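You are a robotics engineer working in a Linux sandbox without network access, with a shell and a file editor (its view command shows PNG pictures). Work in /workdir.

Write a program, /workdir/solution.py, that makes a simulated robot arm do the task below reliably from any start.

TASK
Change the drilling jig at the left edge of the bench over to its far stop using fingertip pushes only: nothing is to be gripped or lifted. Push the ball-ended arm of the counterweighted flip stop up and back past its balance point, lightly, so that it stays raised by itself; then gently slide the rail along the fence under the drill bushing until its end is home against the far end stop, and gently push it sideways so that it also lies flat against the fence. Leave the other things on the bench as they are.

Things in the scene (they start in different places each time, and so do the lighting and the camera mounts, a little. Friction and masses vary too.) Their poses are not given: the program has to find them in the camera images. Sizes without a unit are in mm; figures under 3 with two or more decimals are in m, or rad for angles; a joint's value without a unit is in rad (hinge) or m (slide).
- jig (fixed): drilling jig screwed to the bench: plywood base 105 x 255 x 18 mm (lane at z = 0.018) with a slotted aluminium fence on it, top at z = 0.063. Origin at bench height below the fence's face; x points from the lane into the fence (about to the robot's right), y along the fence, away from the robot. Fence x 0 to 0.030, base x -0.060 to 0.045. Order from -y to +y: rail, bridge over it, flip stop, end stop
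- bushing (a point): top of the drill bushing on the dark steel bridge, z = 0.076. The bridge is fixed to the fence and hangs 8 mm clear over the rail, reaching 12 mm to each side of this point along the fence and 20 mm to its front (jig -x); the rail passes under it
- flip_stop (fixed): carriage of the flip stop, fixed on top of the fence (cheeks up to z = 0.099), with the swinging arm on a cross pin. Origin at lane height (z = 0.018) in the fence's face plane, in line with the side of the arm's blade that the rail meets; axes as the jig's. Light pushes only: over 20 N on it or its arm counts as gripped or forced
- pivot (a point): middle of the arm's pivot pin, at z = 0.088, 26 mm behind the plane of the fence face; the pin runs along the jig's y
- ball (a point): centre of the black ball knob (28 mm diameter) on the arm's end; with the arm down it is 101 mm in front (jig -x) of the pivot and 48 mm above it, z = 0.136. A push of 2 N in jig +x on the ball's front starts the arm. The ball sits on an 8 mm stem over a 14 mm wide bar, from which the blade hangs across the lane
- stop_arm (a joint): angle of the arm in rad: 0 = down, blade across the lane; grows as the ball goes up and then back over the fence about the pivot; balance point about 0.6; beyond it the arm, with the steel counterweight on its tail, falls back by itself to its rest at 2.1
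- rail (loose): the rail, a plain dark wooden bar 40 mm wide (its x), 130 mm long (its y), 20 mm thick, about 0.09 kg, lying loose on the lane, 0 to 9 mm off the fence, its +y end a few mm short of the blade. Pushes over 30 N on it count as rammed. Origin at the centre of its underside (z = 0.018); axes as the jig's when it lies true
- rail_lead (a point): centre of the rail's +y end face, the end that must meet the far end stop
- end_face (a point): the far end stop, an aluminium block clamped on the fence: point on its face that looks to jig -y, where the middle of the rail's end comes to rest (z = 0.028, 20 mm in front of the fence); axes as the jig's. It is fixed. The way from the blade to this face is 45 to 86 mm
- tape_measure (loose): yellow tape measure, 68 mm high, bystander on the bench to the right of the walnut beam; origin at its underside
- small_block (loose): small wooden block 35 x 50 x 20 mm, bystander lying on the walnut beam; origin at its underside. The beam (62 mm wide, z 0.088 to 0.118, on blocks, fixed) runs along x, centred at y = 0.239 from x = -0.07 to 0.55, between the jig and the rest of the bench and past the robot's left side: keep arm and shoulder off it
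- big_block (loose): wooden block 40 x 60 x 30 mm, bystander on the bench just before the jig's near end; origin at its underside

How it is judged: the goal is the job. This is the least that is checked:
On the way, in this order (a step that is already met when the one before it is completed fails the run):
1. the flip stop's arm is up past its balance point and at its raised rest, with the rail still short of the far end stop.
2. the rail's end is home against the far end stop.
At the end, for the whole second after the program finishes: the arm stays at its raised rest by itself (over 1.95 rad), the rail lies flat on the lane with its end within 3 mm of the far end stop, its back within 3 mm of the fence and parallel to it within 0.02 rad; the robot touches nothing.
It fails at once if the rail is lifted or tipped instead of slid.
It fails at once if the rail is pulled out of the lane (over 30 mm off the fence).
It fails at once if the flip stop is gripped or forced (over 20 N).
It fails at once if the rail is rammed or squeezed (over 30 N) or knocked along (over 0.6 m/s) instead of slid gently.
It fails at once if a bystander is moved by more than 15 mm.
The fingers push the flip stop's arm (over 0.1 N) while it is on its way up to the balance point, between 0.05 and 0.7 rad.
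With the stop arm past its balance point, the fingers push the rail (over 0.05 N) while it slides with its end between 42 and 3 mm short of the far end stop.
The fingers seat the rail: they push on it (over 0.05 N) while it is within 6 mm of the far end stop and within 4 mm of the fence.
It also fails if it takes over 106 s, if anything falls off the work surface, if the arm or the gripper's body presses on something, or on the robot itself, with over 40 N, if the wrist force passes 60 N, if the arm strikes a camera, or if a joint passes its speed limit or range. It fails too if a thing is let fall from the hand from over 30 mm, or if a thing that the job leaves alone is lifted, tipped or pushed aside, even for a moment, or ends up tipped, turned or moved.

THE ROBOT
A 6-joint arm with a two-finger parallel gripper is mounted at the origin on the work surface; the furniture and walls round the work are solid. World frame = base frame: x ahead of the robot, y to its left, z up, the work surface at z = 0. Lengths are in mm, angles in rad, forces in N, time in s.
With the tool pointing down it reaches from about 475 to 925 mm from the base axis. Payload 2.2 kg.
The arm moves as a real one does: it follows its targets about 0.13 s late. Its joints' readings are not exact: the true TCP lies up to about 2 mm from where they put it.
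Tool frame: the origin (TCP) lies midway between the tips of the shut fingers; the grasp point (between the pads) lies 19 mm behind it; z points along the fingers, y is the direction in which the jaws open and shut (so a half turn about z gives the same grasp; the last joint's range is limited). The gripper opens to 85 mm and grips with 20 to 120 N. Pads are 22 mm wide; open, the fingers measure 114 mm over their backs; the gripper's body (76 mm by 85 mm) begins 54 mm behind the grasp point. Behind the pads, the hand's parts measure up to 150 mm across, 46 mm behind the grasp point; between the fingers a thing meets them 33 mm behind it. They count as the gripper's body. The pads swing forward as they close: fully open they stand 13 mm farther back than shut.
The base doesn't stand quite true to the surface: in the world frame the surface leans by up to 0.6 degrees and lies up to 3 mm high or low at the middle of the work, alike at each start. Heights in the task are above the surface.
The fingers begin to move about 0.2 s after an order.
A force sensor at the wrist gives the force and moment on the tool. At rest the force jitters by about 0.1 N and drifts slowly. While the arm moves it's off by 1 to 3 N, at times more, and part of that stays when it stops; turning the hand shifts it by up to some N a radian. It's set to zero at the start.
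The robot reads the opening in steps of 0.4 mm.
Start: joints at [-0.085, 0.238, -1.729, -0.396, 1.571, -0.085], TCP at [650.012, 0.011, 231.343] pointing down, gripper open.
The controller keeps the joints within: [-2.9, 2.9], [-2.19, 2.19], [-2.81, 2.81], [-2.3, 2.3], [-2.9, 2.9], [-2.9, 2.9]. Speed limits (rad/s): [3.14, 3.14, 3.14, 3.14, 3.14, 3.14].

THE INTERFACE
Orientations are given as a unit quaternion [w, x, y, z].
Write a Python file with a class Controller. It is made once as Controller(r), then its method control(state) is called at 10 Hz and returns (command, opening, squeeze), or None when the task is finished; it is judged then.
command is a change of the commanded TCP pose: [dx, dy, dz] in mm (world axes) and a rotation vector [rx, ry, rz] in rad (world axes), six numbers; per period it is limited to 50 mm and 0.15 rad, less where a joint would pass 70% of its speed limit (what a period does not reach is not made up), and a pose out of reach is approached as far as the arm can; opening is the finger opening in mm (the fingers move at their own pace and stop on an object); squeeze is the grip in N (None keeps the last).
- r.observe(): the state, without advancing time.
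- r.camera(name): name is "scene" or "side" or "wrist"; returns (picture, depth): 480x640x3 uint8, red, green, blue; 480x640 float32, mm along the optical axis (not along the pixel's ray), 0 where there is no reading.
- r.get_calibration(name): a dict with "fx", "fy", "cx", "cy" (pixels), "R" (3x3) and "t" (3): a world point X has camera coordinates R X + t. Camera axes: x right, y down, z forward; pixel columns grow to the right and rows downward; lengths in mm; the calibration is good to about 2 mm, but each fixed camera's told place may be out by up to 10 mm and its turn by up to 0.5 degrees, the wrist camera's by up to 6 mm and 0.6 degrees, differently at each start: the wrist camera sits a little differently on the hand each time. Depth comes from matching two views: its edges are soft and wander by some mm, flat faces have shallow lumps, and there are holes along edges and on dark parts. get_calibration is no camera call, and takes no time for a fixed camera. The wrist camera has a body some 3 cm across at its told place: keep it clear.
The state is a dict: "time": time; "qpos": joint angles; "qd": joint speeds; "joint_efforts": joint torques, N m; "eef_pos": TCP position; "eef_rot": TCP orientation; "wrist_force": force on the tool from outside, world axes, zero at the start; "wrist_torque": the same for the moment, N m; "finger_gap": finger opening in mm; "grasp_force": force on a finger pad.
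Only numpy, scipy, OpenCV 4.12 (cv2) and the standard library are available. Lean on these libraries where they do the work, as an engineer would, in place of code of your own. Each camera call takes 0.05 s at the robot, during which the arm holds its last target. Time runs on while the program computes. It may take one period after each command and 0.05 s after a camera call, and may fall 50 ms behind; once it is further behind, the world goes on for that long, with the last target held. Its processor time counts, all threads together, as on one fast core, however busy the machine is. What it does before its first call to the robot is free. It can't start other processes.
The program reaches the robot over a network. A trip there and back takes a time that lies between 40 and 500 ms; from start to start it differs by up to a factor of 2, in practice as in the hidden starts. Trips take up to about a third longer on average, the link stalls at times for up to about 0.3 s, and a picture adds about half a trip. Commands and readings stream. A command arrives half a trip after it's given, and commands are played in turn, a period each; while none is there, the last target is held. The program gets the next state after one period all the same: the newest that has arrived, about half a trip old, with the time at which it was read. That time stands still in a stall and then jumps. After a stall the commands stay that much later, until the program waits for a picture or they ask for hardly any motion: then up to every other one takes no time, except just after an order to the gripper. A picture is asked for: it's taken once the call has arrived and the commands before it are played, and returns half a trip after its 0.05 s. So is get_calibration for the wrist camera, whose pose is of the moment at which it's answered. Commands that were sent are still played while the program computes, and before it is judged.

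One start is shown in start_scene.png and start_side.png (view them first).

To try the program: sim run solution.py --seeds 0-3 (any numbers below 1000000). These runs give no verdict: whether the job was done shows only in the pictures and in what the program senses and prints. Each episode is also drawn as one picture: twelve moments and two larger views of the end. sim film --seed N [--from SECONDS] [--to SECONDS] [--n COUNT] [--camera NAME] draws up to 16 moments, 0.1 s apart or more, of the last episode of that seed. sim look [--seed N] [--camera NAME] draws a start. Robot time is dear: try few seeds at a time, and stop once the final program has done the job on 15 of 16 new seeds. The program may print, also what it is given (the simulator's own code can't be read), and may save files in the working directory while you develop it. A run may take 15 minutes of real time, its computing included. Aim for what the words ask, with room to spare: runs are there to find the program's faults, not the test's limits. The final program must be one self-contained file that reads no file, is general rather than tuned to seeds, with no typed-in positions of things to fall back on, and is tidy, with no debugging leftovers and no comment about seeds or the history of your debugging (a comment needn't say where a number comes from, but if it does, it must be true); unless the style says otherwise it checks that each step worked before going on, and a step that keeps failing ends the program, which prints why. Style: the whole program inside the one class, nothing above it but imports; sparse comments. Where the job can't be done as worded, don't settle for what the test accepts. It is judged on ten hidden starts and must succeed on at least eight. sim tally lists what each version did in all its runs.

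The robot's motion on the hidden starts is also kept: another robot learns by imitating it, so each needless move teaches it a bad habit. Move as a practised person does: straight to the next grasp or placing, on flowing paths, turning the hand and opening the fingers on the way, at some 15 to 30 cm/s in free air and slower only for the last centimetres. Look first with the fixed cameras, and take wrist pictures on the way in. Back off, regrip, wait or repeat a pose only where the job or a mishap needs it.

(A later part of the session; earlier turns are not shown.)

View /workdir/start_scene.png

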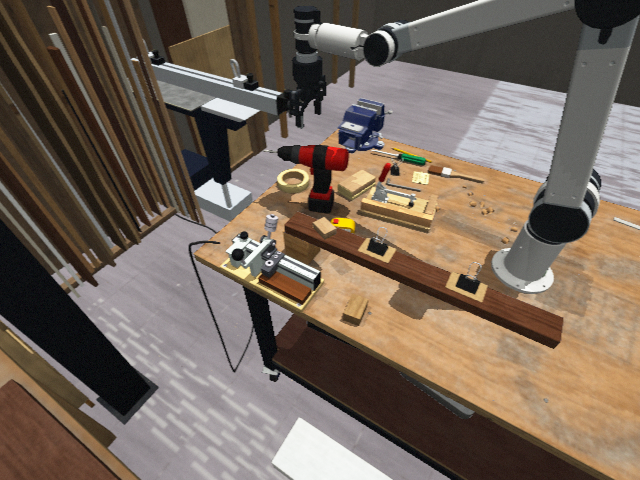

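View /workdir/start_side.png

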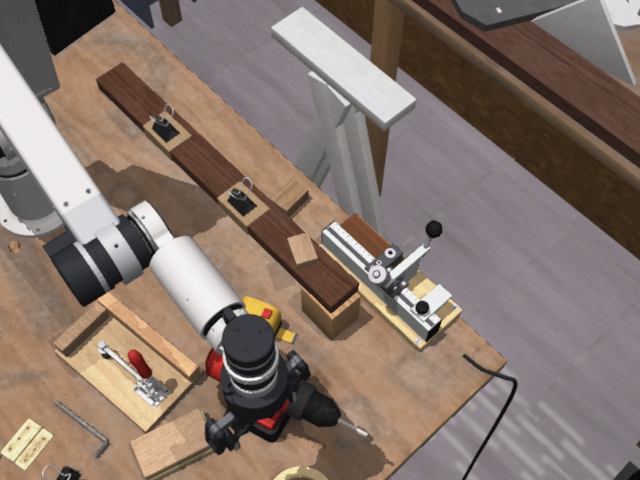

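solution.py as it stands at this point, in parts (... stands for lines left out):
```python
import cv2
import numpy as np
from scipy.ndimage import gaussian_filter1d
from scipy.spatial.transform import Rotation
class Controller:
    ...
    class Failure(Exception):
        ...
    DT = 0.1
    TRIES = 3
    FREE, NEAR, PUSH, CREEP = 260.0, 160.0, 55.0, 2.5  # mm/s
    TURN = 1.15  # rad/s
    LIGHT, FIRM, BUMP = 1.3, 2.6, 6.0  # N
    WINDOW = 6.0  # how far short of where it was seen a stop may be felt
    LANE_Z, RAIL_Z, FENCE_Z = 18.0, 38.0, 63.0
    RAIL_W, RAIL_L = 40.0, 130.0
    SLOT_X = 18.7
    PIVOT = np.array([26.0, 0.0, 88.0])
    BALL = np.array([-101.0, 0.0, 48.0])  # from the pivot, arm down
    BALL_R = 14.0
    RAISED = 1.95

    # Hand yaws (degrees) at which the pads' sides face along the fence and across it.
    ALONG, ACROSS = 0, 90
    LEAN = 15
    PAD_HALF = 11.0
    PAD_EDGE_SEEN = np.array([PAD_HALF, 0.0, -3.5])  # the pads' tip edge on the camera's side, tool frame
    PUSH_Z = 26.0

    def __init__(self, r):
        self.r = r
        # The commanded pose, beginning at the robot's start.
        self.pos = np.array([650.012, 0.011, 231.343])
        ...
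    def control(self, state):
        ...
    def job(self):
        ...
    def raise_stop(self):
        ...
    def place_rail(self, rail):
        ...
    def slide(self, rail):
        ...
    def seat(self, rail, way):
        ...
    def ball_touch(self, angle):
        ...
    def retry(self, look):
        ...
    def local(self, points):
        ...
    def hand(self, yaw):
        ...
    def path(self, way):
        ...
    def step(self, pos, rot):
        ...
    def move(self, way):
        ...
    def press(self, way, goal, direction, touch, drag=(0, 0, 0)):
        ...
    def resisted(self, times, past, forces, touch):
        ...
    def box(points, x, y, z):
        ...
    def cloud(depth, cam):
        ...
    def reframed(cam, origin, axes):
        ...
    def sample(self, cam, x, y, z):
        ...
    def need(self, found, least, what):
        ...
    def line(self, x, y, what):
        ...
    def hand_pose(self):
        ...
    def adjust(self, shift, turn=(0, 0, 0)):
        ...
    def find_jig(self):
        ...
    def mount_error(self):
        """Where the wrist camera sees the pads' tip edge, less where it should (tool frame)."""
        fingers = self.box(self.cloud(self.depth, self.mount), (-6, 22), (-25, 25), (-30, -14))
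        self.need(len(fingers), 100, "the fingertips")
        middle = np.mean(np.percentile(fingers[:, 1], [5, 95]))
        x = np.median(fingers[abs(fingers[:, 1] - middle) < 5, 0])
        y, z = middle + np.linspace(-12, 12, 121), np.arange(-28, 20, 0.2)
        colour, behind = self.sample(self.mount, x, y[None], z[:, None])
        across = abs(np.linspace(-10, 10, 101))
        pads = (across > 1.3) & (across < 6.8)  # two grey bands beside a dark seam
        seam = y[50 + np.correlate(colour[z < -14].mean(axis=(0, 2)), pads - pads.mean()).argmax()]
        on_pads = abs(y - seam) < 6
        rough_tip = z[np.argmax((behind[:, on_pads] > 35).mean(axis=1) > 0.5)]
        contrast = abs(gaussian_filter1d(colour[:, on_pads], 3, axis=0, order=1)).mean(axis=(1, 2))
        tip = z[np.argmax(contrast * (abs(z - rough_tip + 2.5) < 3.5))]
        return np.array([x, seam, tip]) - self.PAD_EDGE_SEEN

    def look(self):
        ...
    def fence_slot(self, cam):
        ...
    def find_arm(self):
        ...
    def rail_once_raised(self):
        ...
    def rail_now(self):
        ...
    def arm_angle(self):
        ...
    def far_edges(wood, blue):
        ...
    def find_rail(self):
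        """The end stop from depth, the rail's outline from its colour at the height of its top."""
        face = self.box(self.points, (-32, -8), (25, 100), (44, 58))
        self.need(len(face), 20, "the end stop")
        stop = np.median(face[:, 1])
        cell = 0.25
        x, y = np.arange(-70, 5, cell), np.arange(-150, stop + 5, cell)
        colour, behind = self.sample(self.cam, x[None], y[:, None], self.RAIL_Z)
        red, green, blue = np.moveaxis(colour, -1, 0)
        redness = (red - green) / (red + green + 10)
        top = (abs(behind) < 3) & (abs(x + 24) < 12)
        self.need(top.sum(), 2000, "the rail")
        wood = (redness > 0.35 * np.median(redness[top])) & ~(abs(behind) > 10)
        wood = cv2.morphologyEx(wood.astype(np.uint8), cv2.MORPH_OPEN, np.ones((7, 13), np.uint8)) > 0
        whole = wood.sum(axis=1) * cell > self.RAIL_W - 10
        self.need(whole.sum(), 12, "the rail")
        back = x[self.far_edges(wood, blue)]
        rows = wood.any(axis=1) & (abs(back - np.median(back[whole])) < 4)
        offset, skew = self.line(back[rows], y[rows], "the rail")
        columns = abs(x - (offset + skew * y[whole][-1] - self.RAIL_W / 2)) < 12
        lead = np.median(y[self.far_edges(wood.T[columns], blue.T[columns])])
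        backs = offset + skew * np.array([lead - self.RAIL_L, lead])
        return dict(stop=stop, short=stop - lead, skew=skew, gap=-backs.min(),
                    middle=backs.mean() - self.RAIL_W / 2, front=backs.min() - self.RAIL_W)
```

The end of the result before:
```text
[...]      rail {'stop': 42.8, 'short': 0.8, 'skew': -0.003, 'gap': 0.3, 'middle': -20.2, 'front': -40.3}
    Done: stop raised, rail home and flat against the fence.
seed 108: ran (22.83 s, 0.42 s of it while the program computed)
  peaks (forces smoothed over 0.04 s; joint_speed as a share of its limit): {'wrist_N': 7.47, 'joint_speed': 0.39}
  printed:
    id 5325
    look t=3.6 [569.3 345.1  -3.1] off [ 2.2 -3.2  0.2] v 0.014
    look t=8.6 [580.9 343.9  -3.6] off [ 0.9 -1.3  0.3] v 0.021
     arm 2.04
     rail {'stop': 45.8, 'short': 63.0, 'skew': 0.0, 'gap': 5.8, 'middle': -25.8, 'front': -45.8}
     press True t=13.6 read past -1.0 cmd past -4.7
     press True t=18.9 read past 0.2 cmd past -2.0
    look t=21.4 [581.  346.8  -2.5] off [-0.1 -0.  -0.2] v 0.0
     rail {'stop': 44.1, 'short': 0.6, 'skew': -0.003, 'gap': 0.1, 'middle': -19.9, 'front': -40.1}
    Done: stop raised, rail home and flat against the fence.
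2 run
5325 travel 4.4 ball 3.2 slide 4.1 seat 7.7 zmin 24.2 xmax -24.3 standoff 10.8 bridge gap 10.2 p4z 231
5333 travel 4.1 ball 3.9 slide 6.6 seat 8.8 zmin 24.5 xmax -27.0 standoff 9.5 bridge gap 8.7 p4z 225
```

```bash
cd /workdir; cat > v17.py <<'E'
import pickle,numpy as np,glob,cv2
from solution import Controller as C
np.set_printoptions(linewidth=200,precision=1,suppress=True)
r=[]
for f in sorted(glob.glob('d/run_*')):
    out=f[6:10]
    for p in pickle.load(open(f,'rb'))[1]:
        c=C(None);c.__dict__.update(p);e=c.mount_error()+c.PAD_EDGE_SEEN;out+=str(e)
        y,z=e[1]+np.arange(-17,17,.2),np.arange(20,-30,-.2);col,b=c.sample(c.mount,e[0],y[None],z[:,None]);a=col[...,::-1].astype(np.uint8).copy()
        a[int((20-e[2])*5),::4]=(0,0,255);zt=z[::-1][np.argmax((b[::-1][:,abs(y-e[1])<6]>35).mean(1)>.5)];a[int((20-zt)*5),::4]=(0,255,0);r.append(a)
    print(out)
while len(r)%9: r.append(r[0]*0)
cv2.imwrite('a.png',np.vstack([np.hstack(r[i:i+9]) for i in range(0,len(r),9)]))
E
python3 v17.py
```

View /workdir/a.png

```text
5222[ 7.7 -0.  -3. ][ 7.8 -0.1 -3.4][ 7.8 -0.1 -3. ]
5291[12.4  1.4 -4. ][12.4  1.3 -6.4][12.4  1.2 -6.2][12.4  1.4 -3.2][12.4  1.4 -2.6][12.3  1.3 -5.6]
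5325[ 7.4 -0.1  0.2][ 7.3 -0.1  0.2][ 7.3 -0.2 -0. ]
5333[11.2  2.  -0.4][11.3  2.  -1. ][11.3  2.  -0.2]
5501[ 9.   3.1 -2.4][ 8.9  3.  -3. ][ 9.1  3.2 -3.2]
```

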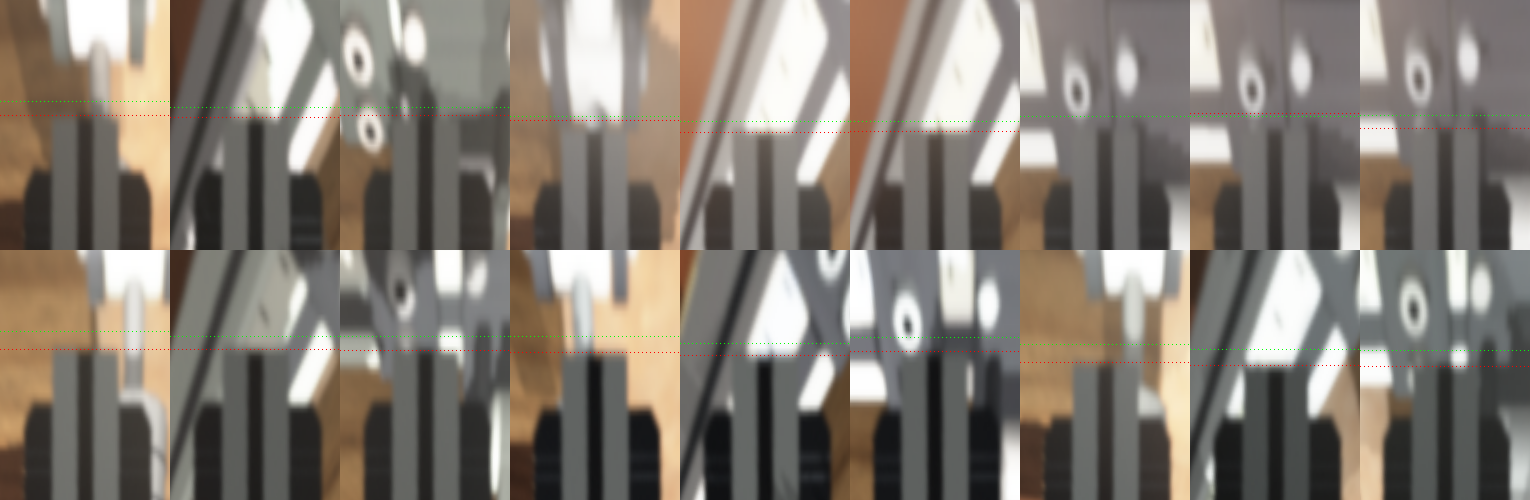

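```bash
cd /workdir; python3 - <<'E'
s=open('solution.py').read()
a=s.index("        y, z = middle + np.linspace");b=s.index("        return np.array([x, seam, tip])")
s=s[:a]+'''        cell = 0.2
        y, z = middle + np.arange(-15, 15, cell), np.arange(-28, 20, cell)
        colour, behind = self.sample(self.mount, x, y[None], z[:, None])
        light = np.log(colour.mean(axis=2) + 10)
        across = abs(np.arange(-50, 51) * cell)
        pads = (across > 1.3) & (across < 6.8)  # two grey bands beside a dark seam
        seam = y[50 + np.correlate(light[z < -18].mean(axis=0), pads - pads.mean()).argmax()]
        across = abs(y - seam)
        rough_tip = z[np.argmax((behind[:, across < 6] > 35).mean(axis=1) > 0.5)]
        # Grey pads can vanish against the jig; the seam's end and the black shoulders behind it do not.
        rise = gaussian_filter1d(light, 3, axis=0, order=1)
        seam_end = rise[:, across < 1].mean(axis=1)
        shoulders = np.interp(z - 10.4, z, rise[:, abs(across - 9) < 1.2].mean(axis=1))
        tip = z[np.argmax((seam_end + 2 * shoulders) * (abs(z - rough_tip + 2.5) < 4))]
'''+s[b:]
open('solution.py','w').write(s)
E
sed -i "s#glob.glob('d/run_\*')#glob.glob('d/run_*')+glob.glob('d/old/run_*')#" v17.py; python3 v17.py; python3 - <<'E'
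import pickle,glob,numpy as np
import v_back,solution
d=[]
for f in glob.glob('d/old/run_*'):
  for p in pickle.load(open(f,'rb'))[1]:
    a=v_back.Controller(None);a.__dict__.update(p);b=solution.Controller(None);b.__dict__.update(p);d.append(b.mount_error()-a.mount_error())
print(np.mean(d,0),np.std(d,0))
E
```

```text
run_[ 7.7 -0.2 -3.8][ 7.8 -0.2 -4. ][ 7.8 -0.2 -4.4][ 7.9 -0.1 -4.6][ 7.7 -0.1 -4.2]
run_[ 7.1  1.2 -2.8][ 7.   1.3 -2.8][ 7.   1.4 -2.8]
run_[11.4 -1.2 -6.2][11.4 -1.3 -5.6][11.6 -1.1 -6.6]
run_[ 9.  -1.1 -5.6][ 8.9 -1.1 -5.4][ 9.  -1.1 -5.6]
run_[13.1  5.6 -5.8][13.   5.6 -5.6][13.1  5.6 -6. ]
run_[11.9  0.7 -6.4][11.8  0.6 -6.2][11.9  0.8 -6.2]
run_[12.8  0.5 -0.4][12.8  0.6 -0.2][12.8  0.6 -0.6]
run_[ 8.9  3.1 -3. ][ 9.   3.1 -3.2][ 9.   3.2 -3.2]
run_[ 8.9  0.9 -5.6][ 9.   0.9 -5.8][ 8.9  0.8 -5.8]
run_[13.9 -0.5  0.2][13.7 -0.5  0.6][13.9 -0.4 -0.2]
run_[ 9.9 -1.6 -5. ][ 9.9 -1.6 -4.6][10.1 -1.5 -5.6]
run_[11.5  2.5 -8.2][11.5  2.3 -8.2][11.3  2.3 -8.2]
run_[15.9  2.1 -2.8][16.   2.1 -3. ][15.8  1.9 -3. ]
run_[ 9.  -3.5 -4.8][ 9.1 -3.6 -4.8][ 9.1 -3.6 -5.2]
5222[ 7.7 -0.  -3.8][ 7.8 -0.1 -4.2][ 7.8 -0.1 -3.8]
5291[12.4  1.4 -6.2][12.4  1.3 -6.6][12.4  1.4 -6.6][12.4  1.4 -6. ][12.4  1.4 -6.2][12.3  1.3 -6.2]
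5325[ 7.4 -0.1 -0.6][ 7.3 -0.1 -0.8][ 7.3 -0.2 -0. ]
5333[11.2  2.  -1.6][11.3  2.  -2.2][11.3  2.  -1.4]
5501[ 9.   3.1 -3.2][ 8.9  3.  -3.4][ 9.1  3.2 -3.2]
[ 0.         -0.00909091 -0.92272727] [0.         0.04165978 0.49582972]
```

```bash
cd /workdir; sed -i 's/np.array(\[PAD_HALF, 0.0, -3.5\])/np.array([PAD_HALF, 0.0, -4.3])/' solution.py; cat solution.py; sim run solution.py --seeds 200-207 | grep -v printed
```

```text
import cv2
import numpy as np
from scipy.ndimage import gaussian_filter1d
from scipy.spatial.transform import Rotation


class Controller:
    """Flips the stop up, slides the rail home and seats it, all with the shut fingertips.

    Work frame (mm): the jig's axes, origin at bench height in the fence's face,
    in line with the middle of the flip stop's arm.
    """

    class Failure(Exception):
        pass

    DT = 0.1
    TRIES = 3
    FREE, NEAR, PUSH, CREEP = 260.0, 160.0, 55.0, 2.5  # mm/s
    TURN = 1.15  # rad/s
    LIGHT, FIRM, BUMP = 1.3, 2.6, 6.0  # N
    WINDOW = 6.0  # how far short of where it was seen a stop may be felt

    LANE_Z, RAIL_Z, FENCE_Z = 18.0, 38.0, 63.0
    RAIL_W, RAIL_L = 40.0, 130.0
    SLOT_X = 18.7
    PIVOT = np.array([26.0, 0.0, 88.0])
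    BALL = np.array([-101.0, 0.0, 48.0])  # from the pivot, arm down
    BALL_R = 14.0
    RAISED = 1.95

    # Hand yaws (degrees) at which the pads' sides face along the fence and across it.
    ALONG, ACROSS = 0, 90
    LEAN = 15
    PAD_HALF = 11.0
    PAD_EDGE_SEEN = np.array([PAD_HALF, 0.0, -4.3])  # the pads' tip edge on the camera's side, tool frame
    PUSH_Z = 26.0

    def __init__(self, r):
        self.r = r
        # The commanded pose, beginning at the robot's start.
        self.pos = np.array([650.012, 0.011, 231.343])
        self.rot = Rotation.from_rotvec([np.pi, 0, 0])
        self.steps = self.job()

    def control(self, state):
        self.state = state
        try:
            return next(self.steps), 0.0, 20.0
        except StopIteration:
            print("Done: stop raised, rail home and flat against the fence.")
        except self.Failure as why:
            print("Stopped:", why)
        return None

    # ---- the job ----

    def job(self):
        self.retry(self.find_jig)
        start, over_jig = self.local(self.pos), np.array([-50, 0, 215])
        over_clutter = start + 0.25 * (over_jig - start) + [0, 0, 35]
        yield from self.move([(over_clutter, self.FREE), (over_jig, self.FREE, self.ACROSS)])
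        self.retry(self.find_arm)
        rail = yield from self.raise_stop()
        yield from self.place_rail(rail)

    def raise_stop(self):
        for attempt in range(self.TRIES):
            angles = np.linspace(0, 0.95, 10)
            arc = [(self.ball_touch(angle), 35 + 70 * angle, self.ACROSS) for angle in angles]
            first, last = arc[0][0], arc[-1][0]
            way = [([-115, -25 if attempt else 0, 180], self.NEAR), (first - [13, 0, -2], self.NEAR, self.ACROSS)]
            away = [(last + [-4, -22, 8], self.NEAR), ([-48, -55, 165], self.NEAR, self.ACROSS / 2)]
            yield from self.move(way + arc + away)
            rail = self.retry(self.rail_once_raised)
            if rail:
                return rail
        raise self.Failure("the flip stop does not stay raised")

    def place_rail(self, rail):
        for _ in range(self.TRIES):
            way, home = [], rail["short"] <= 2.0
            if not home:
                home, way = yield from self.slide(rail)
            if home:
                way = yield from self.seat(rail, way)
            yield from self.move(way + [([-58, rail["stop"] - 75, 175], self.NEAR, self.ACROSS)])
            rail = self.retry(self.rail_now)
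            if rail["short"] <= 2.0 and rail["gap"] <= 2.0 and abs(rail["skew"]) <= 0.012:
                return
        raise self.Failure("the rail will not seat: {short:.1f} mm short, {gap:.1f} mm off the fence, "
                           "{skew:.3f} rad askew".format(**rail))

    def slide(self, rail):
        """Pushes the rail's rear end; returns whether the end stop was felt, and the way out."""
        edge = self.hand(self.ALONG).apply([self.PAD_HALF, 0, 0])
        home = np.array([min(rail["middle"] - 1, -24) - edge[0], rail["stop"] - self.RAIL_L - edge[1], self.PUSH_Z])
        behind = home - [0, rail["short"] + 9, 0]
        way = [(behind + [-4, -3, 42], self.NEAR, self.ALONG), (behind, self.NEAR / 2)]
        felt = yield from self.press(way, home, [0, 1, 0], self.LIGHT)
        clear = self.local(self.pos) - [0, 4, 0]
        return felt, [(clear, self.PUSH), ([rail["front"] - 28, clear[1], clear[2] + 5], self.NEAR, self.ALONG)]

    def seat(self, rail, way):
        """Pushes the middle of the rail's front until the fence is felt; returns the way out."""
        edge = self.hand(self.ACROSS).apply([-self.PAD_HALF, 0, 0])
        flat = np.array([-self.RAIL_W - edge[0], rail["stop"] - self.RAIL_L / 2 - 2, self.PUSH_Z])
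        way = way + [(flat - [rail["gap"] + 16, 0, 0], self.NEAR, self.ACROSS)]
        # The pads' drag along the fence keeps the rail's end on the stop.
        yield from self.press(way, flat, [1, 0, 0], self.FIRM, drag=[0, 0.7, 0])
        return [(self.local(self.pos) - [10, 0, 0], self.PUSH)]

    def ball_touch(self, angle):
        """TCP position at which the pads' side meets the ball with the arm at this angle."""
        ball = self.PIVOT + Rotation.from_rotvec([0, angle, 0]).apply(self.BALL)
        # The pads rise faster than the ball rolls on them, so that friction helps to lift.
        overlap = 21.0 * (1 - angle)
        return ball + self.hand(self.ACROSS).apply([self.PAD_HALF + self.BALL_R, 0, overlap])

    def retry(self, look):
        for _ in range(self.TRIES - 1):
            try:
                return look()
            except self.Failure as why:
                print("Looking again:", why)
        return look()

    # ---- motion ----

    def local(self, points):
        return (points - self.origin) @ self.axes

    def hand(self, yaw):
        """The hand's orientation in the work frame.

        It leans out from the fence, which also keeps the wrist joint high over the beam,
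        and for the slide it leans back from the bridge as well.
        """
        back = self.LEAN * (1 - yaw / self.ACROSS)
        return Rotation.from_euler("zxy", [-90 - yaw, 180 + back, -self.LEAN], degrees=True)

    def path(self, way):
        """Poses, one a period, through (work frame point, speed[, hand yaw]) with the corners rounded."""
        points = np.array([self.pos] + [self.origin + self.axes @ leg[0] for leg in way])
        spans = np.linalg.norm(np.diff(points, axis=0), axis=1) / [leg[1] for leg in way]
        keys, turns = [0], [np.zeros(3)]
        for i, leg in enumerate(way, 1):
            if len(leg) > 2:
                turn = (Rotation.from_matrix(self.axes) * self.hand(leg[2]) * self.rot.inv()).as_rotvec()
                spans[keys[-1]:i] *= max(1, np.linalg.norm(turn - turns[-1]) / self.TURN / spans[keys[-1]:i].sum())
                keys.append(i)
                turns.append(turn)
        times = np.r_[0, np.cumsum(spans)]
        t = np.arange(-2 * self.DT, times[-1] + 4 * self.DT, self.DT)
        rough = np.c_[np.transpose([np.interp(t, times, column) for column in points.T]),
                      np.transpose([np.interp(t, times[keys], column) for column in np.transpose(turns)])]
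        smooth = gaussian_filter1d(rough, 1.4, axis=0, mode="nearest", radius=3)
        return [(row[:3], Rotation.from_rotvec(row[3:]) * self.rot) for row in smooth]

    def step(self, pos, rot):
        command = np.r_[pos - self.pos, (rot * self.rot.inv()).as_rotvec()]
        self.pos, self.rot = pos, rot
        return command

    def move(self, way):
        """Follows the way and lets the lagging arm arrive, ready for a picture."""
        poses = self.path(way)
        for pose in poses + poses[-1:]:
            yield self.step(*pose)

    def press(self, way, goal, direction, touch, drag=(0, 0, 0)):
        """Follows the way, pushes up to the goal, creeps on until something resists and eases off.

        True if the resistance came at the goal.
        """
        direction = np.array(direction)
        near = goal - 3.5 * direction
        creep = direction + drag
        way = way + [(near, self.PUSH), (near + 13 * creep, self.CREEP * np.linalg.norm(creep))]
        felt, trace = False, []
        for pose in self.path(way):
            yield self.step(*pose)
            offset = self.local(self.state["eef_pos"]) - goal
            past = offset @ direction
            if trace and self.state["time"] <= trace[-1][0]:
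                continue
            trace.append((self.state["time"], past, -self.state["wrist_force"] @ self.axes @ direction))
            in_line = np.linalg.norm(offset - past * direction) < 12
            if in_line and len(trace) > 10 and self.resisted(*np.transpose(trace), touch):
                felt = past > -self.WINDOW
                break
        # The base joint's slack takes up the push, so swinging back about it lets go without rubbing.
        swing = np.cross([0, 0, 1], self.pos)
        swing /= swing @ self.axes @ direction
        for _ in range(2):
            yield self.step(self.pos - 2.7 * swing, self.rot)
        return felt

    def resisted(self, times, past, forces, touch):
        """The slower the hand, the quieter the force sensor and the lighter the touch that counts."""
        rise = forces[-3:] - np.median(forces[-19:-5])
        speeds = abs(past[-1] - past[[-2, -4]]) / (times[-1] - times[[-2, -4]])
        creeping, stalled = (past[-1] > -self.WINDOW) & (speeds < self.CREEP * np.array([2, 0.5]))
        return rise[-1] > (touch if creeping else self.BUMP) or (stalled and rise.mean() > touch / 2)

    # ---- seeing ----

    @staticmethod
    def box(points, x, y, z):
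        low, high = np.transpose([x, y, z])
        return points[((points > low) & (points < high)).all(axis=1)]

    @staticmethod
    def cloud(depth, cam):
        v, u = np.nonzero(depth)
        d = depth[v, u]
        return (np.c_[(u - cam["cx"]) / cam["fx"] * d, (v - cam["cy"]) / cam["fy"] * d, d] - cam["t"]) @ cam["R"]

    @staticmethod
    def reframed(cam, origin, axes):
        return dict(cam, R=cam["R"] @ axes, t=cam["t"] + cam["R"] @ origin)

    def sample(self, cam, x, y, z):
        """The wrist picture's colour at a grid of points, and how far behind them the seen surface lies."""
        p = np.stack(np.broadcast_arrays(x, y, z), -1) @ cam["R"].T + cam["t"]
        uv = (p[..., :2] / p[..., 2:] * [cam["fx"], cam["fy"]] + [cam["cx"], cam["cy"]]).astype(np.float32)
        colour = cv2.remap(self.picture.astype(np.float32), uv, None, cv2.INTER_LINEAR)
        seen = cv2.remap(self.depth, uv, None, cv2.INTER_NEAREST)
        return colour, np.where(seen > 0, seen - p[..., 2], np.nan)

    def need(self, found, least, what):
        if found < least:
            raise self.Failure(f"cannot see {what}")

    def line(self, x, y, what):
        """Robust fit of x = offset + slope * y."""
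        self.need(len(x), 25, what)
        dy, dx, y0, x0 = cv2.fitLine(np.c_[y, x].astype(np.float32), cv2.DIST_HUBER, 0.5, 0.01, 0.001).ravel()
        return x0 - y0 * dx / dy, dx / dy

    def hand_pose(self):
        state = self.r.observe()
        return state["eef_pos"], Rotation.from_quat(np.roll(state["eef_rot"], -1)).as_matrix()

    def adjust(self, shift, turn=(0, 0, 0)):
        self.origin = self.origin + self.axes @ shift
        self.axes = self.axes @ Rotation.from_rotvec(turn).as_matrix()

    def find_jig(self):
        """Rough work frame, by matching the jig's height map in the scene camera's depth."""
        self.mount = self.reframed(self.r.get_calibration("wrist"), *self.hand_pose())
        points = self.cloud(self.r.camera("scene")[1], self.r.get_calibration("scene"))
        points = self.box(points, (150, 950), (275, 600), (-25, 180))  # in reach, left of the beam
        self.need(len(points), 1000, "the bench")
        counts, edges = np.histogram(points[:, 2], np.arange(-25, 14, 2))
        points[:, 2] -= edges[counts.argmax()] + 1
        cell, corner = 4, np.array([-60, -128])
        parts = [(self.FENCE_Z, [[0, -125], [30, 125]]), (self.RAIL_Z, [[-44, -115], [-4, 15]]),
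                 (self.LANE_Z, [[-60, -127], [-46, 127]])]
        best = 0
        for yaw in np.arange(-24, 25, 2):
            axes = Rotation.from_euler("z", yaw - 90, degrees=True).as_matrix()
            plan = (points @ axes)[:, :2]
            low = plan.min(axis=0) - 130
            cells = ((plan - low) / cell).astype(int)
            score = 0
            for z, extent in parts:
                seen = np.zeros(cells.max(axis=0) + 33, np.float32)
                seen[tuple(cells[abs(points[:, 2] - z) < 7].T)] = 1
                (i0, j0), (i1, j1) = (extent - corner) // cell
                part = np.zeros((24, 64), np.float32)
                part[i0:i1, j0:j1] = 1
                score = score + cv2.matchTemplate(seen, part, cv2.TM_CCORR)
            if score.max() > best:
                peak = np.array(np.unravel_index(score.argmax(), score.shape))
                best, self.axes, self.origin = score.max(), axes, axes @ np.r_[low + cell * peak - corner, 0]
        self.need(best, 350, "the jig")
        arm = self.box(self.local(points), (-100, -20), (-100, 100), (82, 170))
        self.need(len(arm), 30, "the flip stop's arm")
        self.adjust([0, np.median(arm[:, 1]), 0])

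    def mount_error(self):
        """Where the wrist camera sees the pads' tip edge, less where it should (tool frame)."""
        fingers = self.box(self.cloud(self.depth, self.mount), (-6, 22), (-25, 25), (-30, -14))
        self.need(len(fingers), 100, "the fingertips")
        middle = np.mean(np.percentile(fingers[:, 1], [5, 95]))
        x = np.median(fingers[abs(fingers[:, 1] - middle) < 5, 0])
        cell = 0.2
        y, z = middle + np.arange(-15, 15, cell), np.arange(-28, 20, cell)
        colour, behind = self.sample(self.mount, x, y[None], z[:, None])
        light = np.log(colour.mean(axis=2) + 10)
        across = abs(np.arange(-50, 51) * cell)
        pads = (across > 1.3) & (across < 6.8)  # two grey bands beside a dark seam
        seam = y[50 + np.correlate(light[z < -18].mean(axis=0), pads - pads.mean()).argmax()]
        across = abs(y - seam)
        rough_tip = z[np.argmax((behind[:, across < 6] > 35).mean(axis=1) > 0.5)]
        # Grey pads can vanish against the jig; the seam's end and the black shoulders behind it do not.
        rise = gaussian_filter1d(light, 3, axis=0, order=1)
        seam_end = rise[:, across < 1].mean(axis=1)
        shoulders = np.interp(z - 10.4, z, rise[:, abs(across - 9) < 1.2].mean(axis=1))
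        tip = z[np.argmax((seam_end + 2 * shoulders) * (abs(z - rough_tip + 2.5) < 4))]
        return np.array([x, seam, tip]) - self.PAD_EDGE_SEEN

    def look(self):
        """Takes a wrist picture and fits the work frame to the jig's flat tops and the fence's face."""
        self.picture, self.depth = self.r.camera("wrist")
        pos, rot = self.hand_pose()
        cam = self.reframed(self.mount, self.mount_error() - rot.T @ pos, rot.T)
        world = self.cloud(self.depth, cam)
        world = world[np.linalg.norm(world - self.origin, axis=1) < 240]
        levels = [((5, 25), (-150, 100), self.FENCE_Z), ((-55, -8), (-150, 100), self.LANE_Z),
                  ((-38, -12), (-150, 60), self.RAIL_Z), ((-60, 120), (130, 220), 0)]
        for slack in (10, 6, 3, 3):
            points = self.local(world)
            flat = np.vstack([self.box(points, x, y, (z - slack, z + slack)) - [0, 0, z] for x, y, z in levels])
            self.need(len(flat), 1000, "the jig")
            sx, sy, lift = np.linalg.lstsq(np.c_[flat[:, :2], np.ones(len(flat))], flat[:, 2], rcond=None)[0]
            self.adjust([0, 0, lift], [sy, -sx, 0])
            face = self.box(self.local(world), (-2 * slack, 2 * slack), (-140, 40), (45, 56))
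            face = face[(face[:, 1] < -65) | (face[:, 1] > -15)]  # not the bridge
            offset, slope = self.line(face[:, 0], face[:, 1], "the fence")
            self.adjust([offset, 0, 0], [0, 0, -slope])
        offset, slope = self.fence_slot(self.reframed(cam, self.origin, self.axes))
        self.adjust([offset - self.SLOT_X, 0, 0], [0, 0, -slope])
        self.points = self.local(world)
        self.cam = self.reframed(cam, self.origin, self.axes)

    def fence_slot(self, cam):
        """The line of the dark slot in the fence's top, which is sharper than any depth edge."""
        x, y = self.SLOT_X + np.linspace(-12, 12, 241), np.arange(-140, 70, 0.5)
        colour, behind = self.sample(cam, x[None], y[:, None], self.FENCE_Z)
        bare = (abs(behind[:, x < self.SLOT_X + 5]) < 2.5).mean(axis=1) > 0.7
        rise = gaussian_filter1d(colour[..., 2], 5, axis=1, order=1)
        front = x[np.where(abs(x - self.SLOT_X + 3.5) < 5, rise, np.inf).argmin(axis=1)]
        back = x[np.where(abs(x - self.SLOT_X - 3.5) < 5, rise, -np.inf).argmax(axis=1)]
        slot = bare & (abs(back - front - 7) < 3)
        return self.line((front + back)[slot] / 2, y[slot], "the fence")

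    def find_arm(self):
        self.look()
        bar = self.box(self.points, (-50, 0), (-30, 30), (86, 100))
        self.need(len(bar), 40, "the flip stop's arm")
        self.adjust([0, np.mean(np.percentile(bar[:, 1], [10, 90])), 0])

    def rail_once_raised(self):
        """The rail's place, or None if the flip stop has dropped back."""
        self.look()
        angle = self.arm_angle()
        if 1.0 < angle <= self.RAISED:
            raise self.Failure("the flip stop is past its balance point but not at its rest")
        return self.find_rail() if angle > self.RAISED else None

    def rail_now(self):
        self.look()
        return self.find_rail()

    def arm_angle(self):
        """The angle at which the arm's outline covers most of what is seen in its plane."""
        half = 140
        outline = np.zeros((2 * half, 2 * half), np.uint8)
        cv2.rectangle(outline, (half - 90, half - 6), (half - 30, half + 6), 1, -1)  # bar
        cv2.rectangle(outline, (half - 70, half - 70), (half - 34, half), 1, -1)  # blade
        cv2.circle(outline, (half + self.BALL[::2]).astype(int).tolist(), int(self.BALL_R) + 1, 1, -1)
        cv2.circle(outline, (half + 21, half + 48), 21, 1, -1)  # counterweight
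        seen = self.box(self.points, (-95, 155), (-12, 12), (78, 220)) - self.PIVOT
        seen = seen[np.linalg.norm(seen, axis=1) < half - 10]
        angles = np.arange(0, 2.4, 0.02)
        cover = np.zeros(len(angles))
        for i, turn in enumerate(Rotation.from_euler("y", angles[:, None]).as_matrix()):
            x, _, z = (seen @ turn + half).astype(int).T
            cover[i] = outline[z, x].sum()
        self.need(cover.max(), 40, "the flip stop's arm")
        return np.median(angles[cover > 0.9 * cover.max()])

    @staticmethod
    def far_edges(wood, blue):
        """For each row, the column at which the wood ends: the steepest rise in blue near its last cell."""
        beyond = np.arange(wood.shape[1]) - (wood.shape[1] - 1 - wood[:, ::-1].argmax(axis=1))[:, None]
        rise = gaussian_filter1d(blue, 2, axis=1, order=1)
        return np.where((beyond > -8) & (beyond < 12), rise, -np.inf).argmax(axis=1)

    def find_rail(self):
        """The end stop from depth, the rail's outline from its colour at the height of its top."""
        face = self.box(self.points, (-32, -8), (25, 100), (44, 58))
        self.need(len(face), 20, "the end stop")
        stop = np.median(face[:, 1])
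        cell = 0.25
        x, y = np.arange(-70, 5, cell), np.arange(-150, stop + 5, cell)
        colour, behind = self.sample(self.cam, x[None], y[:, None], self.RAIL_Z)
        red, green, blue = np.moveaxis(colour, -1, 0)
        redness = (red - green) / (red + green + 10)
        top = (abs(behind) < 3) & (abs(x + 24) < 12)
        self.need(top.sum(), 2000, "the rail")
        wood = (redness > 0.35 * np.median(redness[top])) & ~(abs(behind) > 10)
        wood = cv2.morphologyEx(wood.astype(np.uint8), cv2.MORPH_OPEN, np.ones((7, 13), np.uint8)) > 0
        whole = wood.sum(axis=1) * cell > self.RAIL_W - 10
        self.need(whole.sum(), 12, "the rail")
        back = x[self.far_edges(wood, blue)]
        rows = wood.any(axis=1) & (abs(back - np.median(back[whole])) < 4)
        offset, skew = self.line(back[rows], y[rows], "the rail")
        columns = abs(x - (offset + skew * y[whole][-1] - self.RAIL_W / 2)) < 12
        lead = np.median(y[self.far_edges(wood.T[columns], blue.T[columns])])
        backs = offset + skew * np.array([lead - self.RAIL_L, lead])
        return dict(stop=stop, short=stop - lead, skew=skew, gap=-backs.min(),
                    middle=backs.mean() - self.RAIL_W / 2, front=backs.min() - self.RAIL_W)
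seed 200: ran (23.79 s, 0.48 s of it while the program computed)
  peaks (forces smoothed over 0.04 s; joint_speed as a share of its limit): {'wrist_N': 7.28, 'joint_speed': 0.39}
    Done: stop raised, rail home and flat against the fence.
seed 201: ran (24.92 s, 0.37 s of it while the program computed)
  peaks (forces smoothed over 0.04 s; joint_speed as a share of its limit): {'wrist_N': 7.62, 'joint_speed': 0.38}
    Done: stop raised, rail home and flat against the fence.
seed 202: ran (23.48 s, 0.4 s of it while the program computed)
  peaks (forces smoothed over 0.04 s; joint_speed as a share of its limit): {'wrist_N': 7.77, 'joint_speed': 0.39}
    Done: stop raised, rail home and flat against the fence.
seed 203: ran (23.55 s, 0.48 s of it while the program computed)
  peaks (forces smoothed over 0.04 s; joint_speed as a share of its limit): {'wrist_N': 7.09, 'joint_speed': 0.39}
    Done: stop raised, rail home and flat against the fence.
seed 204: ran (24.73 s, 0.39 s of it while the program computed)
  peaks (forces smoothed over 0.04 s; joint_speed as a share of its limit): {'wrist_N': 7.96, 'joint_speed': 0.39}
    Done: stop raised, rail home and flat against the fence.
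seed 205: ran (22.48 s, 0.46 s of it while the program computed)
  peaks (forces smoothed over 0.04 s; joint_speed as a share of its limit): {'wrist_N': 7.01, 'joint_speed': 0.39}
    Done: stop raised, rail home and flat against the fence.
seed 206: ran (23.87 s, 0.37 s of it while the program computed)
  peaks (forces smoothed over 0.04 s; joint_speed as a share of its limit): {'wrist_N': 8.99, 'joint_speed': 0.38}
    Done: stop raised, rail home and flat against the fence.
seed 207: ran (23.82 s, 0.46 s of it while the program computed)
  peaks (forces smoothed over 0.04 s; joint_speed as a share of its limit): {'wrist_N': 8.22, 'joint_speed': 0.39}
    Done: stop raised, rail home and flat against the fence.
seed 200 drawn, picture: /workdir/pics/film_42_200.png
seed 201 drawn, picture: /workdir/pics/film_42_201.png
seed 202 drawn, picture: /workdir/pics/film_42_202.png
seed 203 drawn, picture: /workdir/pics/film_42_203.png
seed 204 drawn, picture: /workdir/pics/film_42_204.png
seed 205 drawn, picture: /workdir/pics/film_42_205.png
seed 206 drawn, picture: /workdir/pics/film_42_206.png
seed 207 drawn, picture: /workdir/pics/film_42_207.png
8 run
```

```bash
cd /workdir; sim run solution.py --seeds 208-215 | grep -v -e printed -e drawn; sim tally; python3 - <<'E'
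import cv2,glob,numpy as np
w=[];s=[]
for k in range(200,216):
    a=cv2.imread(glob.glob(f'pics/film_*_{k}.png')[0])
    w.append(cv2.resize(a[675+130:675+310,210:470],None,fx=1.9,fy=1.9,interpolation=cv2.INTER_CUBIC));s.append(a[675+100:675+450,750:1150])
g=lambda r:np.vstack([np.hstack(r[i:i+4]) for i in range(0,16,4)])
cv2.imwrite('a.png',g(w));cv2.imwrite('b.png',g(s))
E
```

View /workdir/a.png

View /workdir/b.png

```text
seed 208: ran (23.64 s, 0.38 s of it while the program computed)
  peaks (forces smoothed over 0.04 s; joint_speed as a share of its limit): {'wrist_N': 6.67, 'joint_speed': 0.38}
    Done: stop raised, rail home and flat against the fence.
seed 209: ran (24.04 s, 0.44 s of it while the program computed)
  peaks (forces smoothed over 0.04 s; joint_speed as a share of its limit): {'wrist_N': 9.18, 'joint_speed': 0.39}
    Done: stop raised, rail home and flat against the fence.
seed 210: ran (24.55 s, 0.41 s of it while the program computed)
  peaks (forces smoothed over 0.04 s; joint_speed as a share of its limit): {'wrist_N': 7.97, 'joint_speed': 0.38}
    Done: stop raised, rail home and flat against the fence.
seed 211: ran (25.38 s, 0.42 s of it while the program computed)
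  peaks (forces smoothed over 0.04 s; joint_speed as a share of its limit): {'wrist_N': 12.17, 'joint_speed': 0.39}
    Done: stop raised, rail home and flat against the fence.
seed 212: ran (25.6 s, 0.51 s of it while the program computed)
  peaks (forces smoothed over 0.04 s; joint_speed as a share of its limit): {'wrist_N': 9.82, 'joint_speed': 0.38}
    Done: stop raised, rail home and flat against the fence.
seed 213: ran (23.82 s, 0.51 s of it while the program computed)
  peaks (forces smoothed over 0.04 s; joint_speed as a share of its limit): {'wrist_N': 7.6, 'joint_speed': 0.39}
    Done: stop raised, rail home and flat against the fence.
seed 214: ran (24.15 s, 0.39 s of it while the program computed)
  peaks (forces smoothed over 0.04 s; joint_speed as a share of its limit): {'wrist_N': 8.42, 'joint_speed': 0.39}
    Done: stop raised, rail home and flat against the fence.
seed 215: ran (23.09 s, 0.43 s of it while the program computed)
  peaks (forces smoothed over 0.04 s; joint_speed as a share of its limit): {'wrist_N': 7.87, 'joint_speed': 0.38}
    Done: stop raised, rail home and flat against the fence.
8 run
version 1, cap.py: 4 runs, on seeds 0-3; peak wrist force 0 N, highest fall 0 mm, largest shift of a thing to be left alone 0 mm
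version 2, ex1.py: 1 runs, on seeds 0; peak wrist force 3 N, highest fall 0 mm, largest shift of a thing to be left alone 0 mm
version 3, ex2.py: 8 runs, on seeds 1-8; peak wrist force 4 N, highest fall 0 mm, largest shift of a thing to be left alone 0 mm
version 4, ex3.py: 1 runs, on seeds 1; peak wrist force 2 N, highest fall 0 mm, largest shift of a thing to be left alone 0 mm
version 5, dbg.py: 1 runs, on seeds 1; peak wrist force 21 N, highest fall 0 mm, largest shift of a thing to be left alone 0 mm
version 6, dbg.py: 2 runs, on seeds 1-2; peak wrist force 12 N, highest fall 0 mm, largest shift of a thing to be left alone 0 mm
version 7, dbg.py: 6 runs, on seeds 3-8; peak wrist force 17 N, highest fall 0 mm, largest shift of a thing to be left alone 0 mm
version 8, dbg.py: 6 runs, on seeds 100-105; peak wrist force 9 N, highest fall 0 mm, largest shift of a thing to be left alone 0 mm
version 9, dbg.py: 2 runs, on seeds 100,103; peak wrist force 8 N, highest fall 0 mm, largest shift of a thing to be left alone 0 mm
version 10, fault.py: 1 runs, on seeds 106; peak wrist force 7 N, highest fall 0 mm, largest shift of a thing to be left alone 0 mm
version 11, dbg.py: 2 runs, on seeds 107-108; peak wrist force 8 N, highest fall 0 mm, largest shift of a thing to be left alone 0 mm
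version 12, solution.py as it stands: 16 runs, on seeds 200-215; peak wrist force 12 N, highest fall 0 mm, largest shift of a thing to be left alone 0 mm
```

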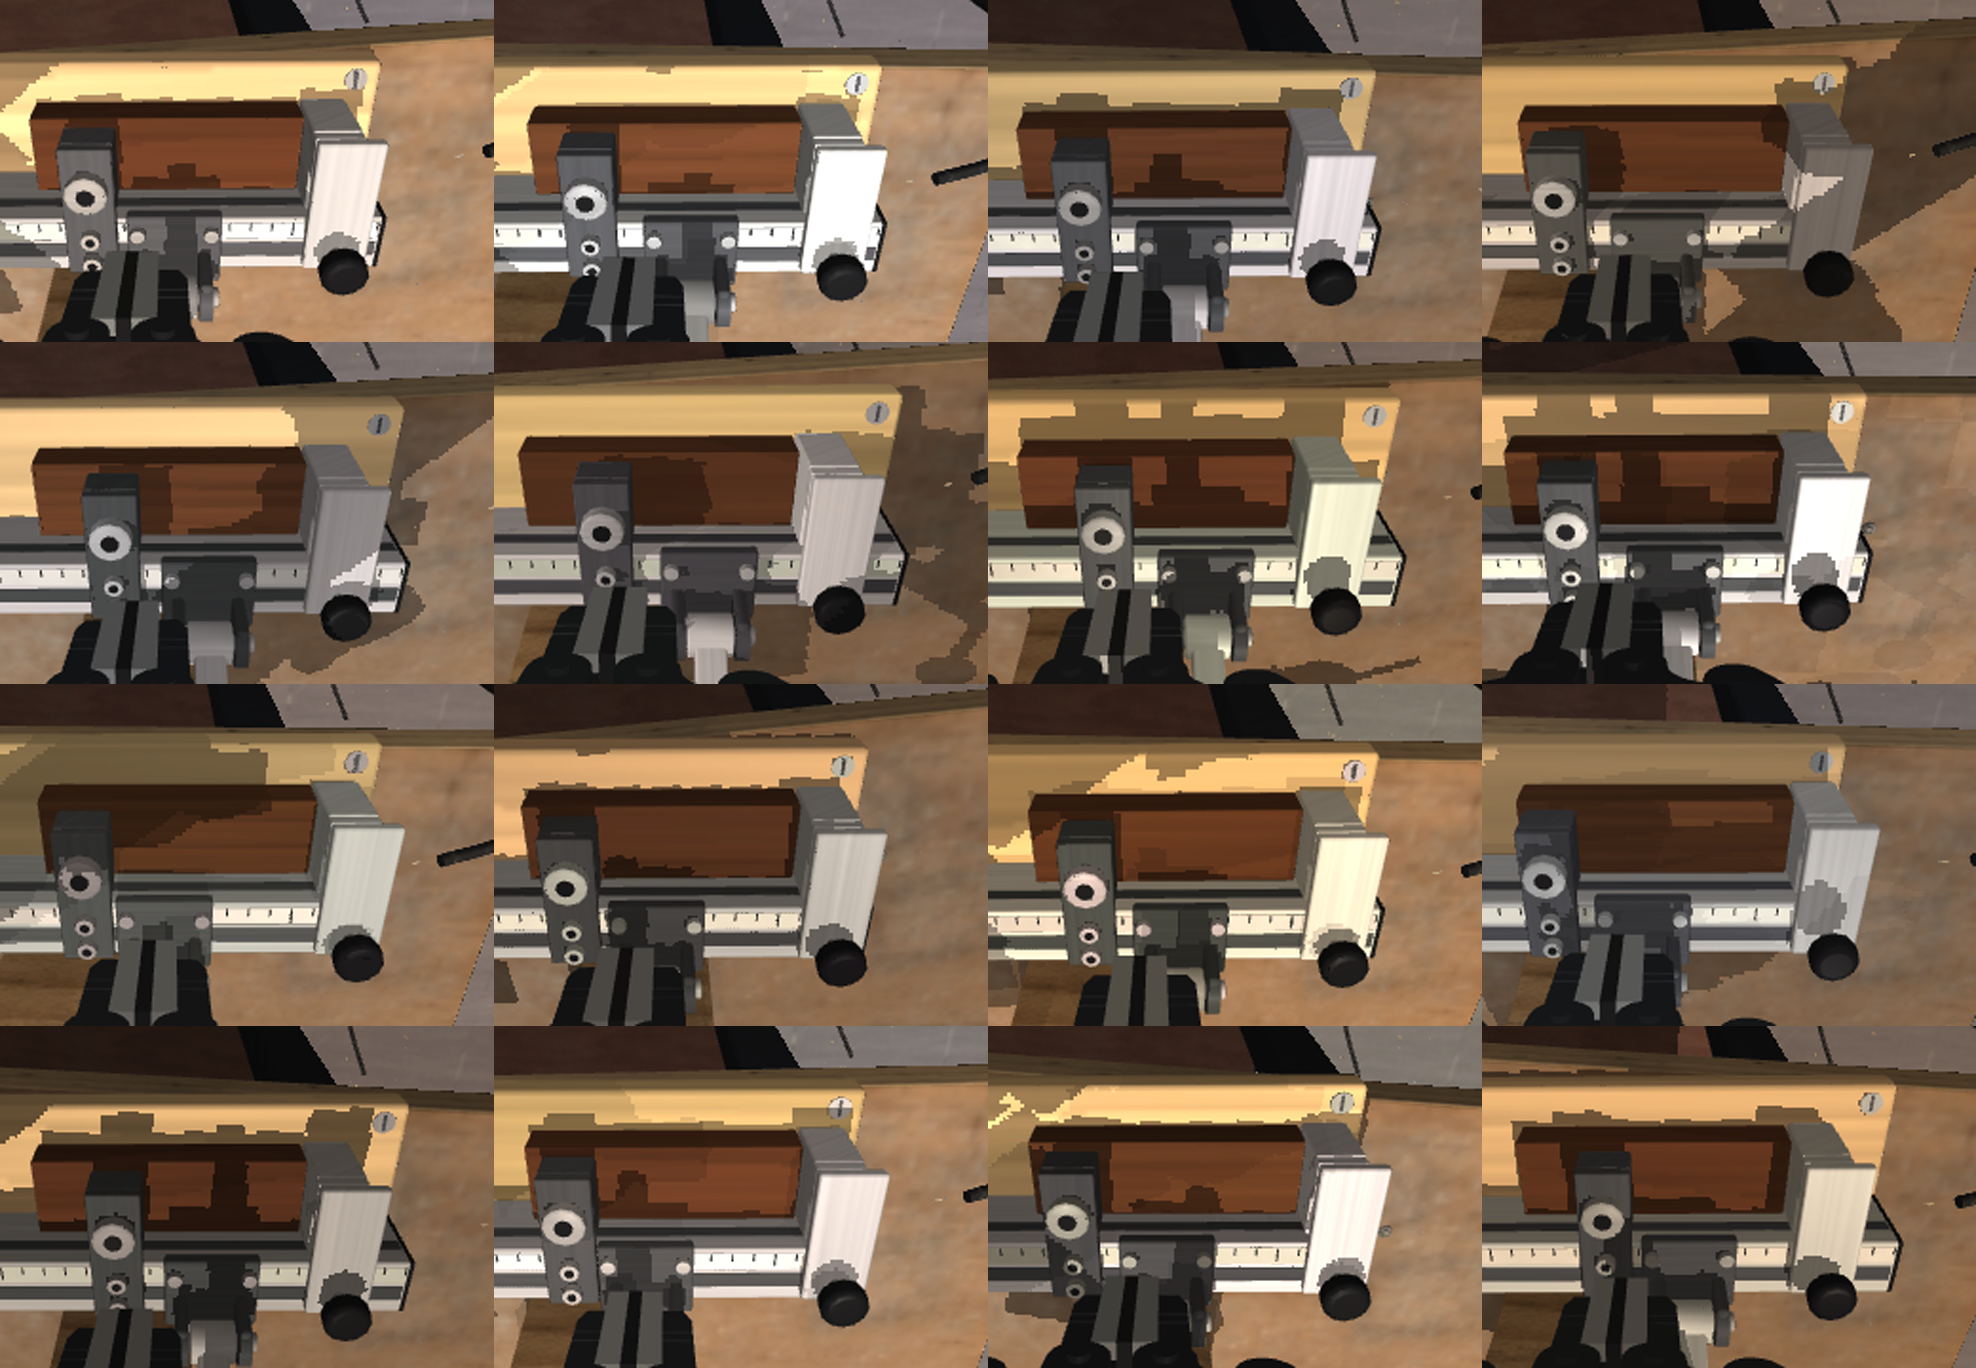

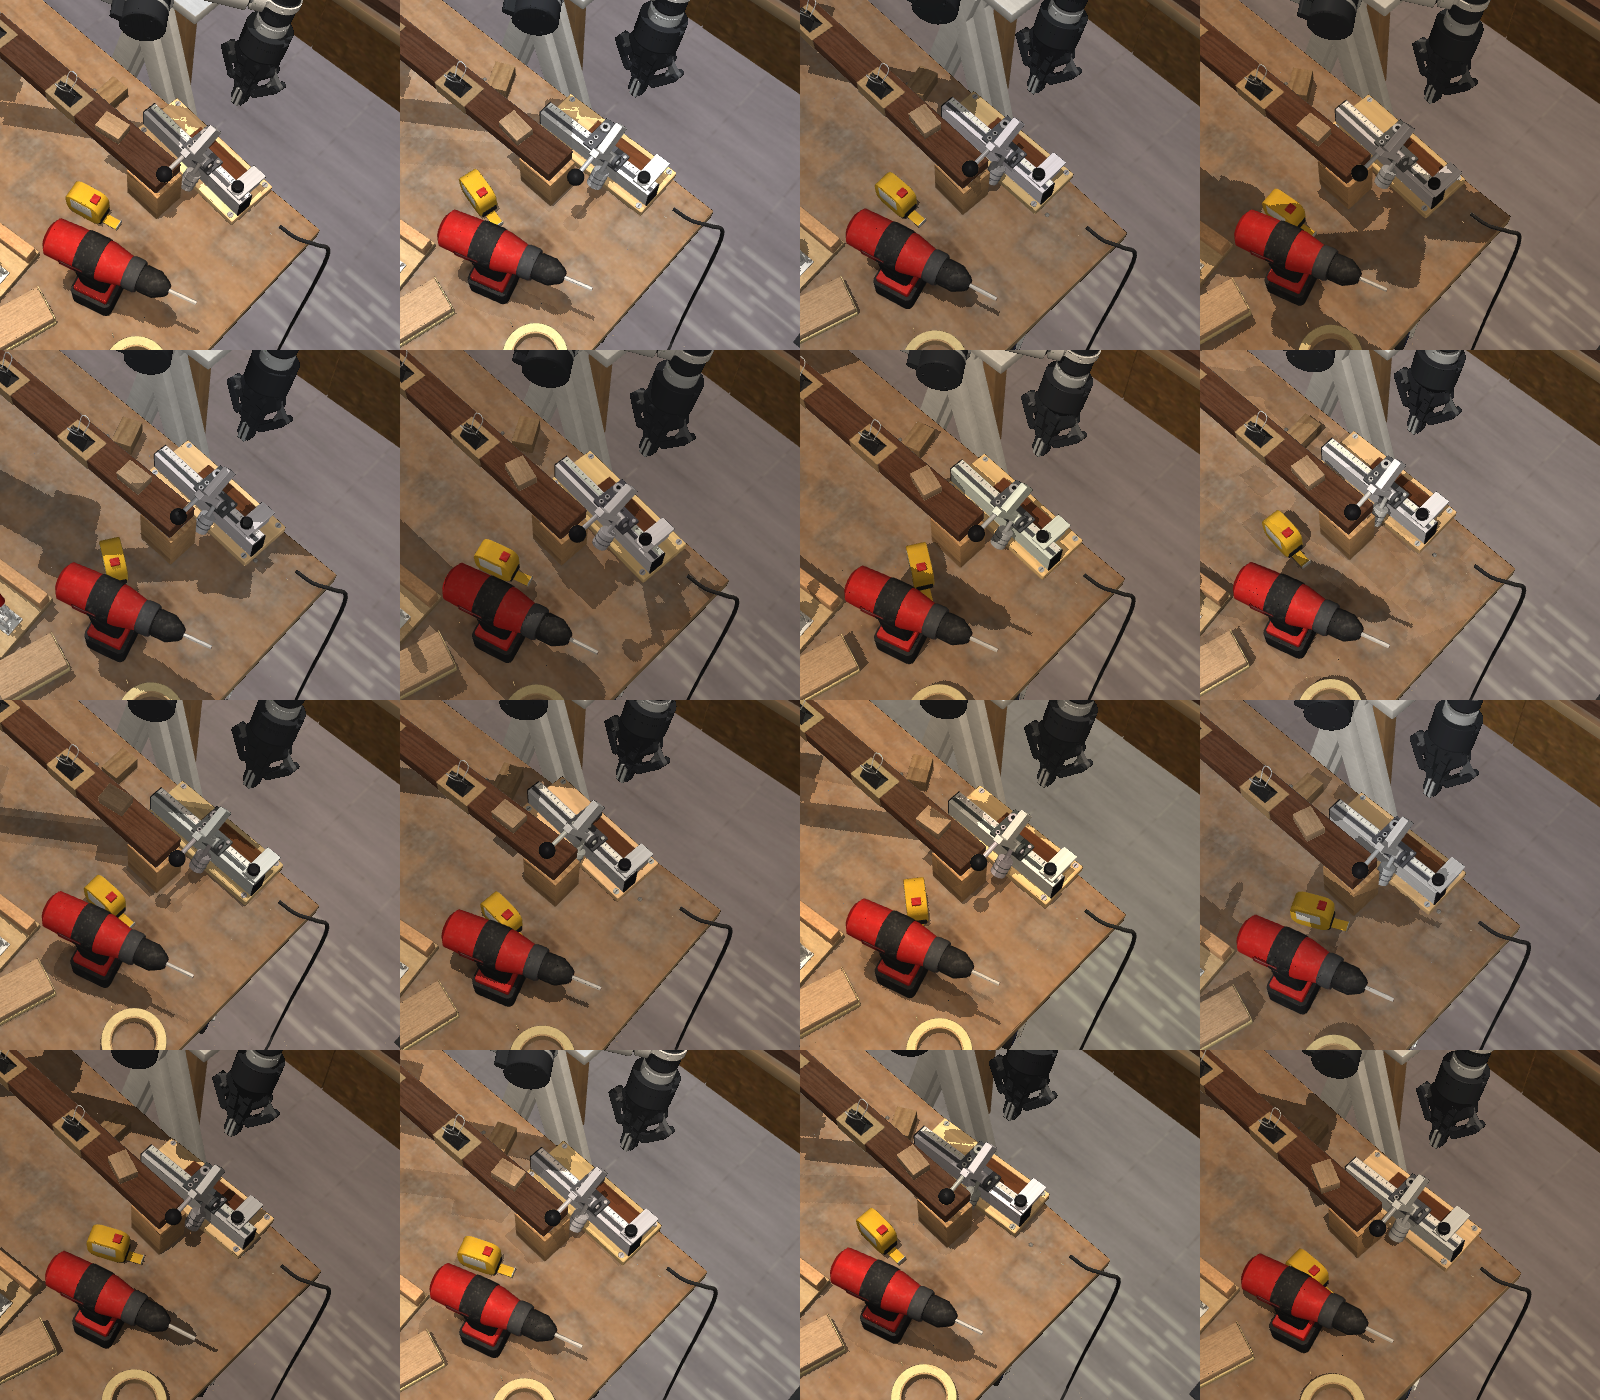

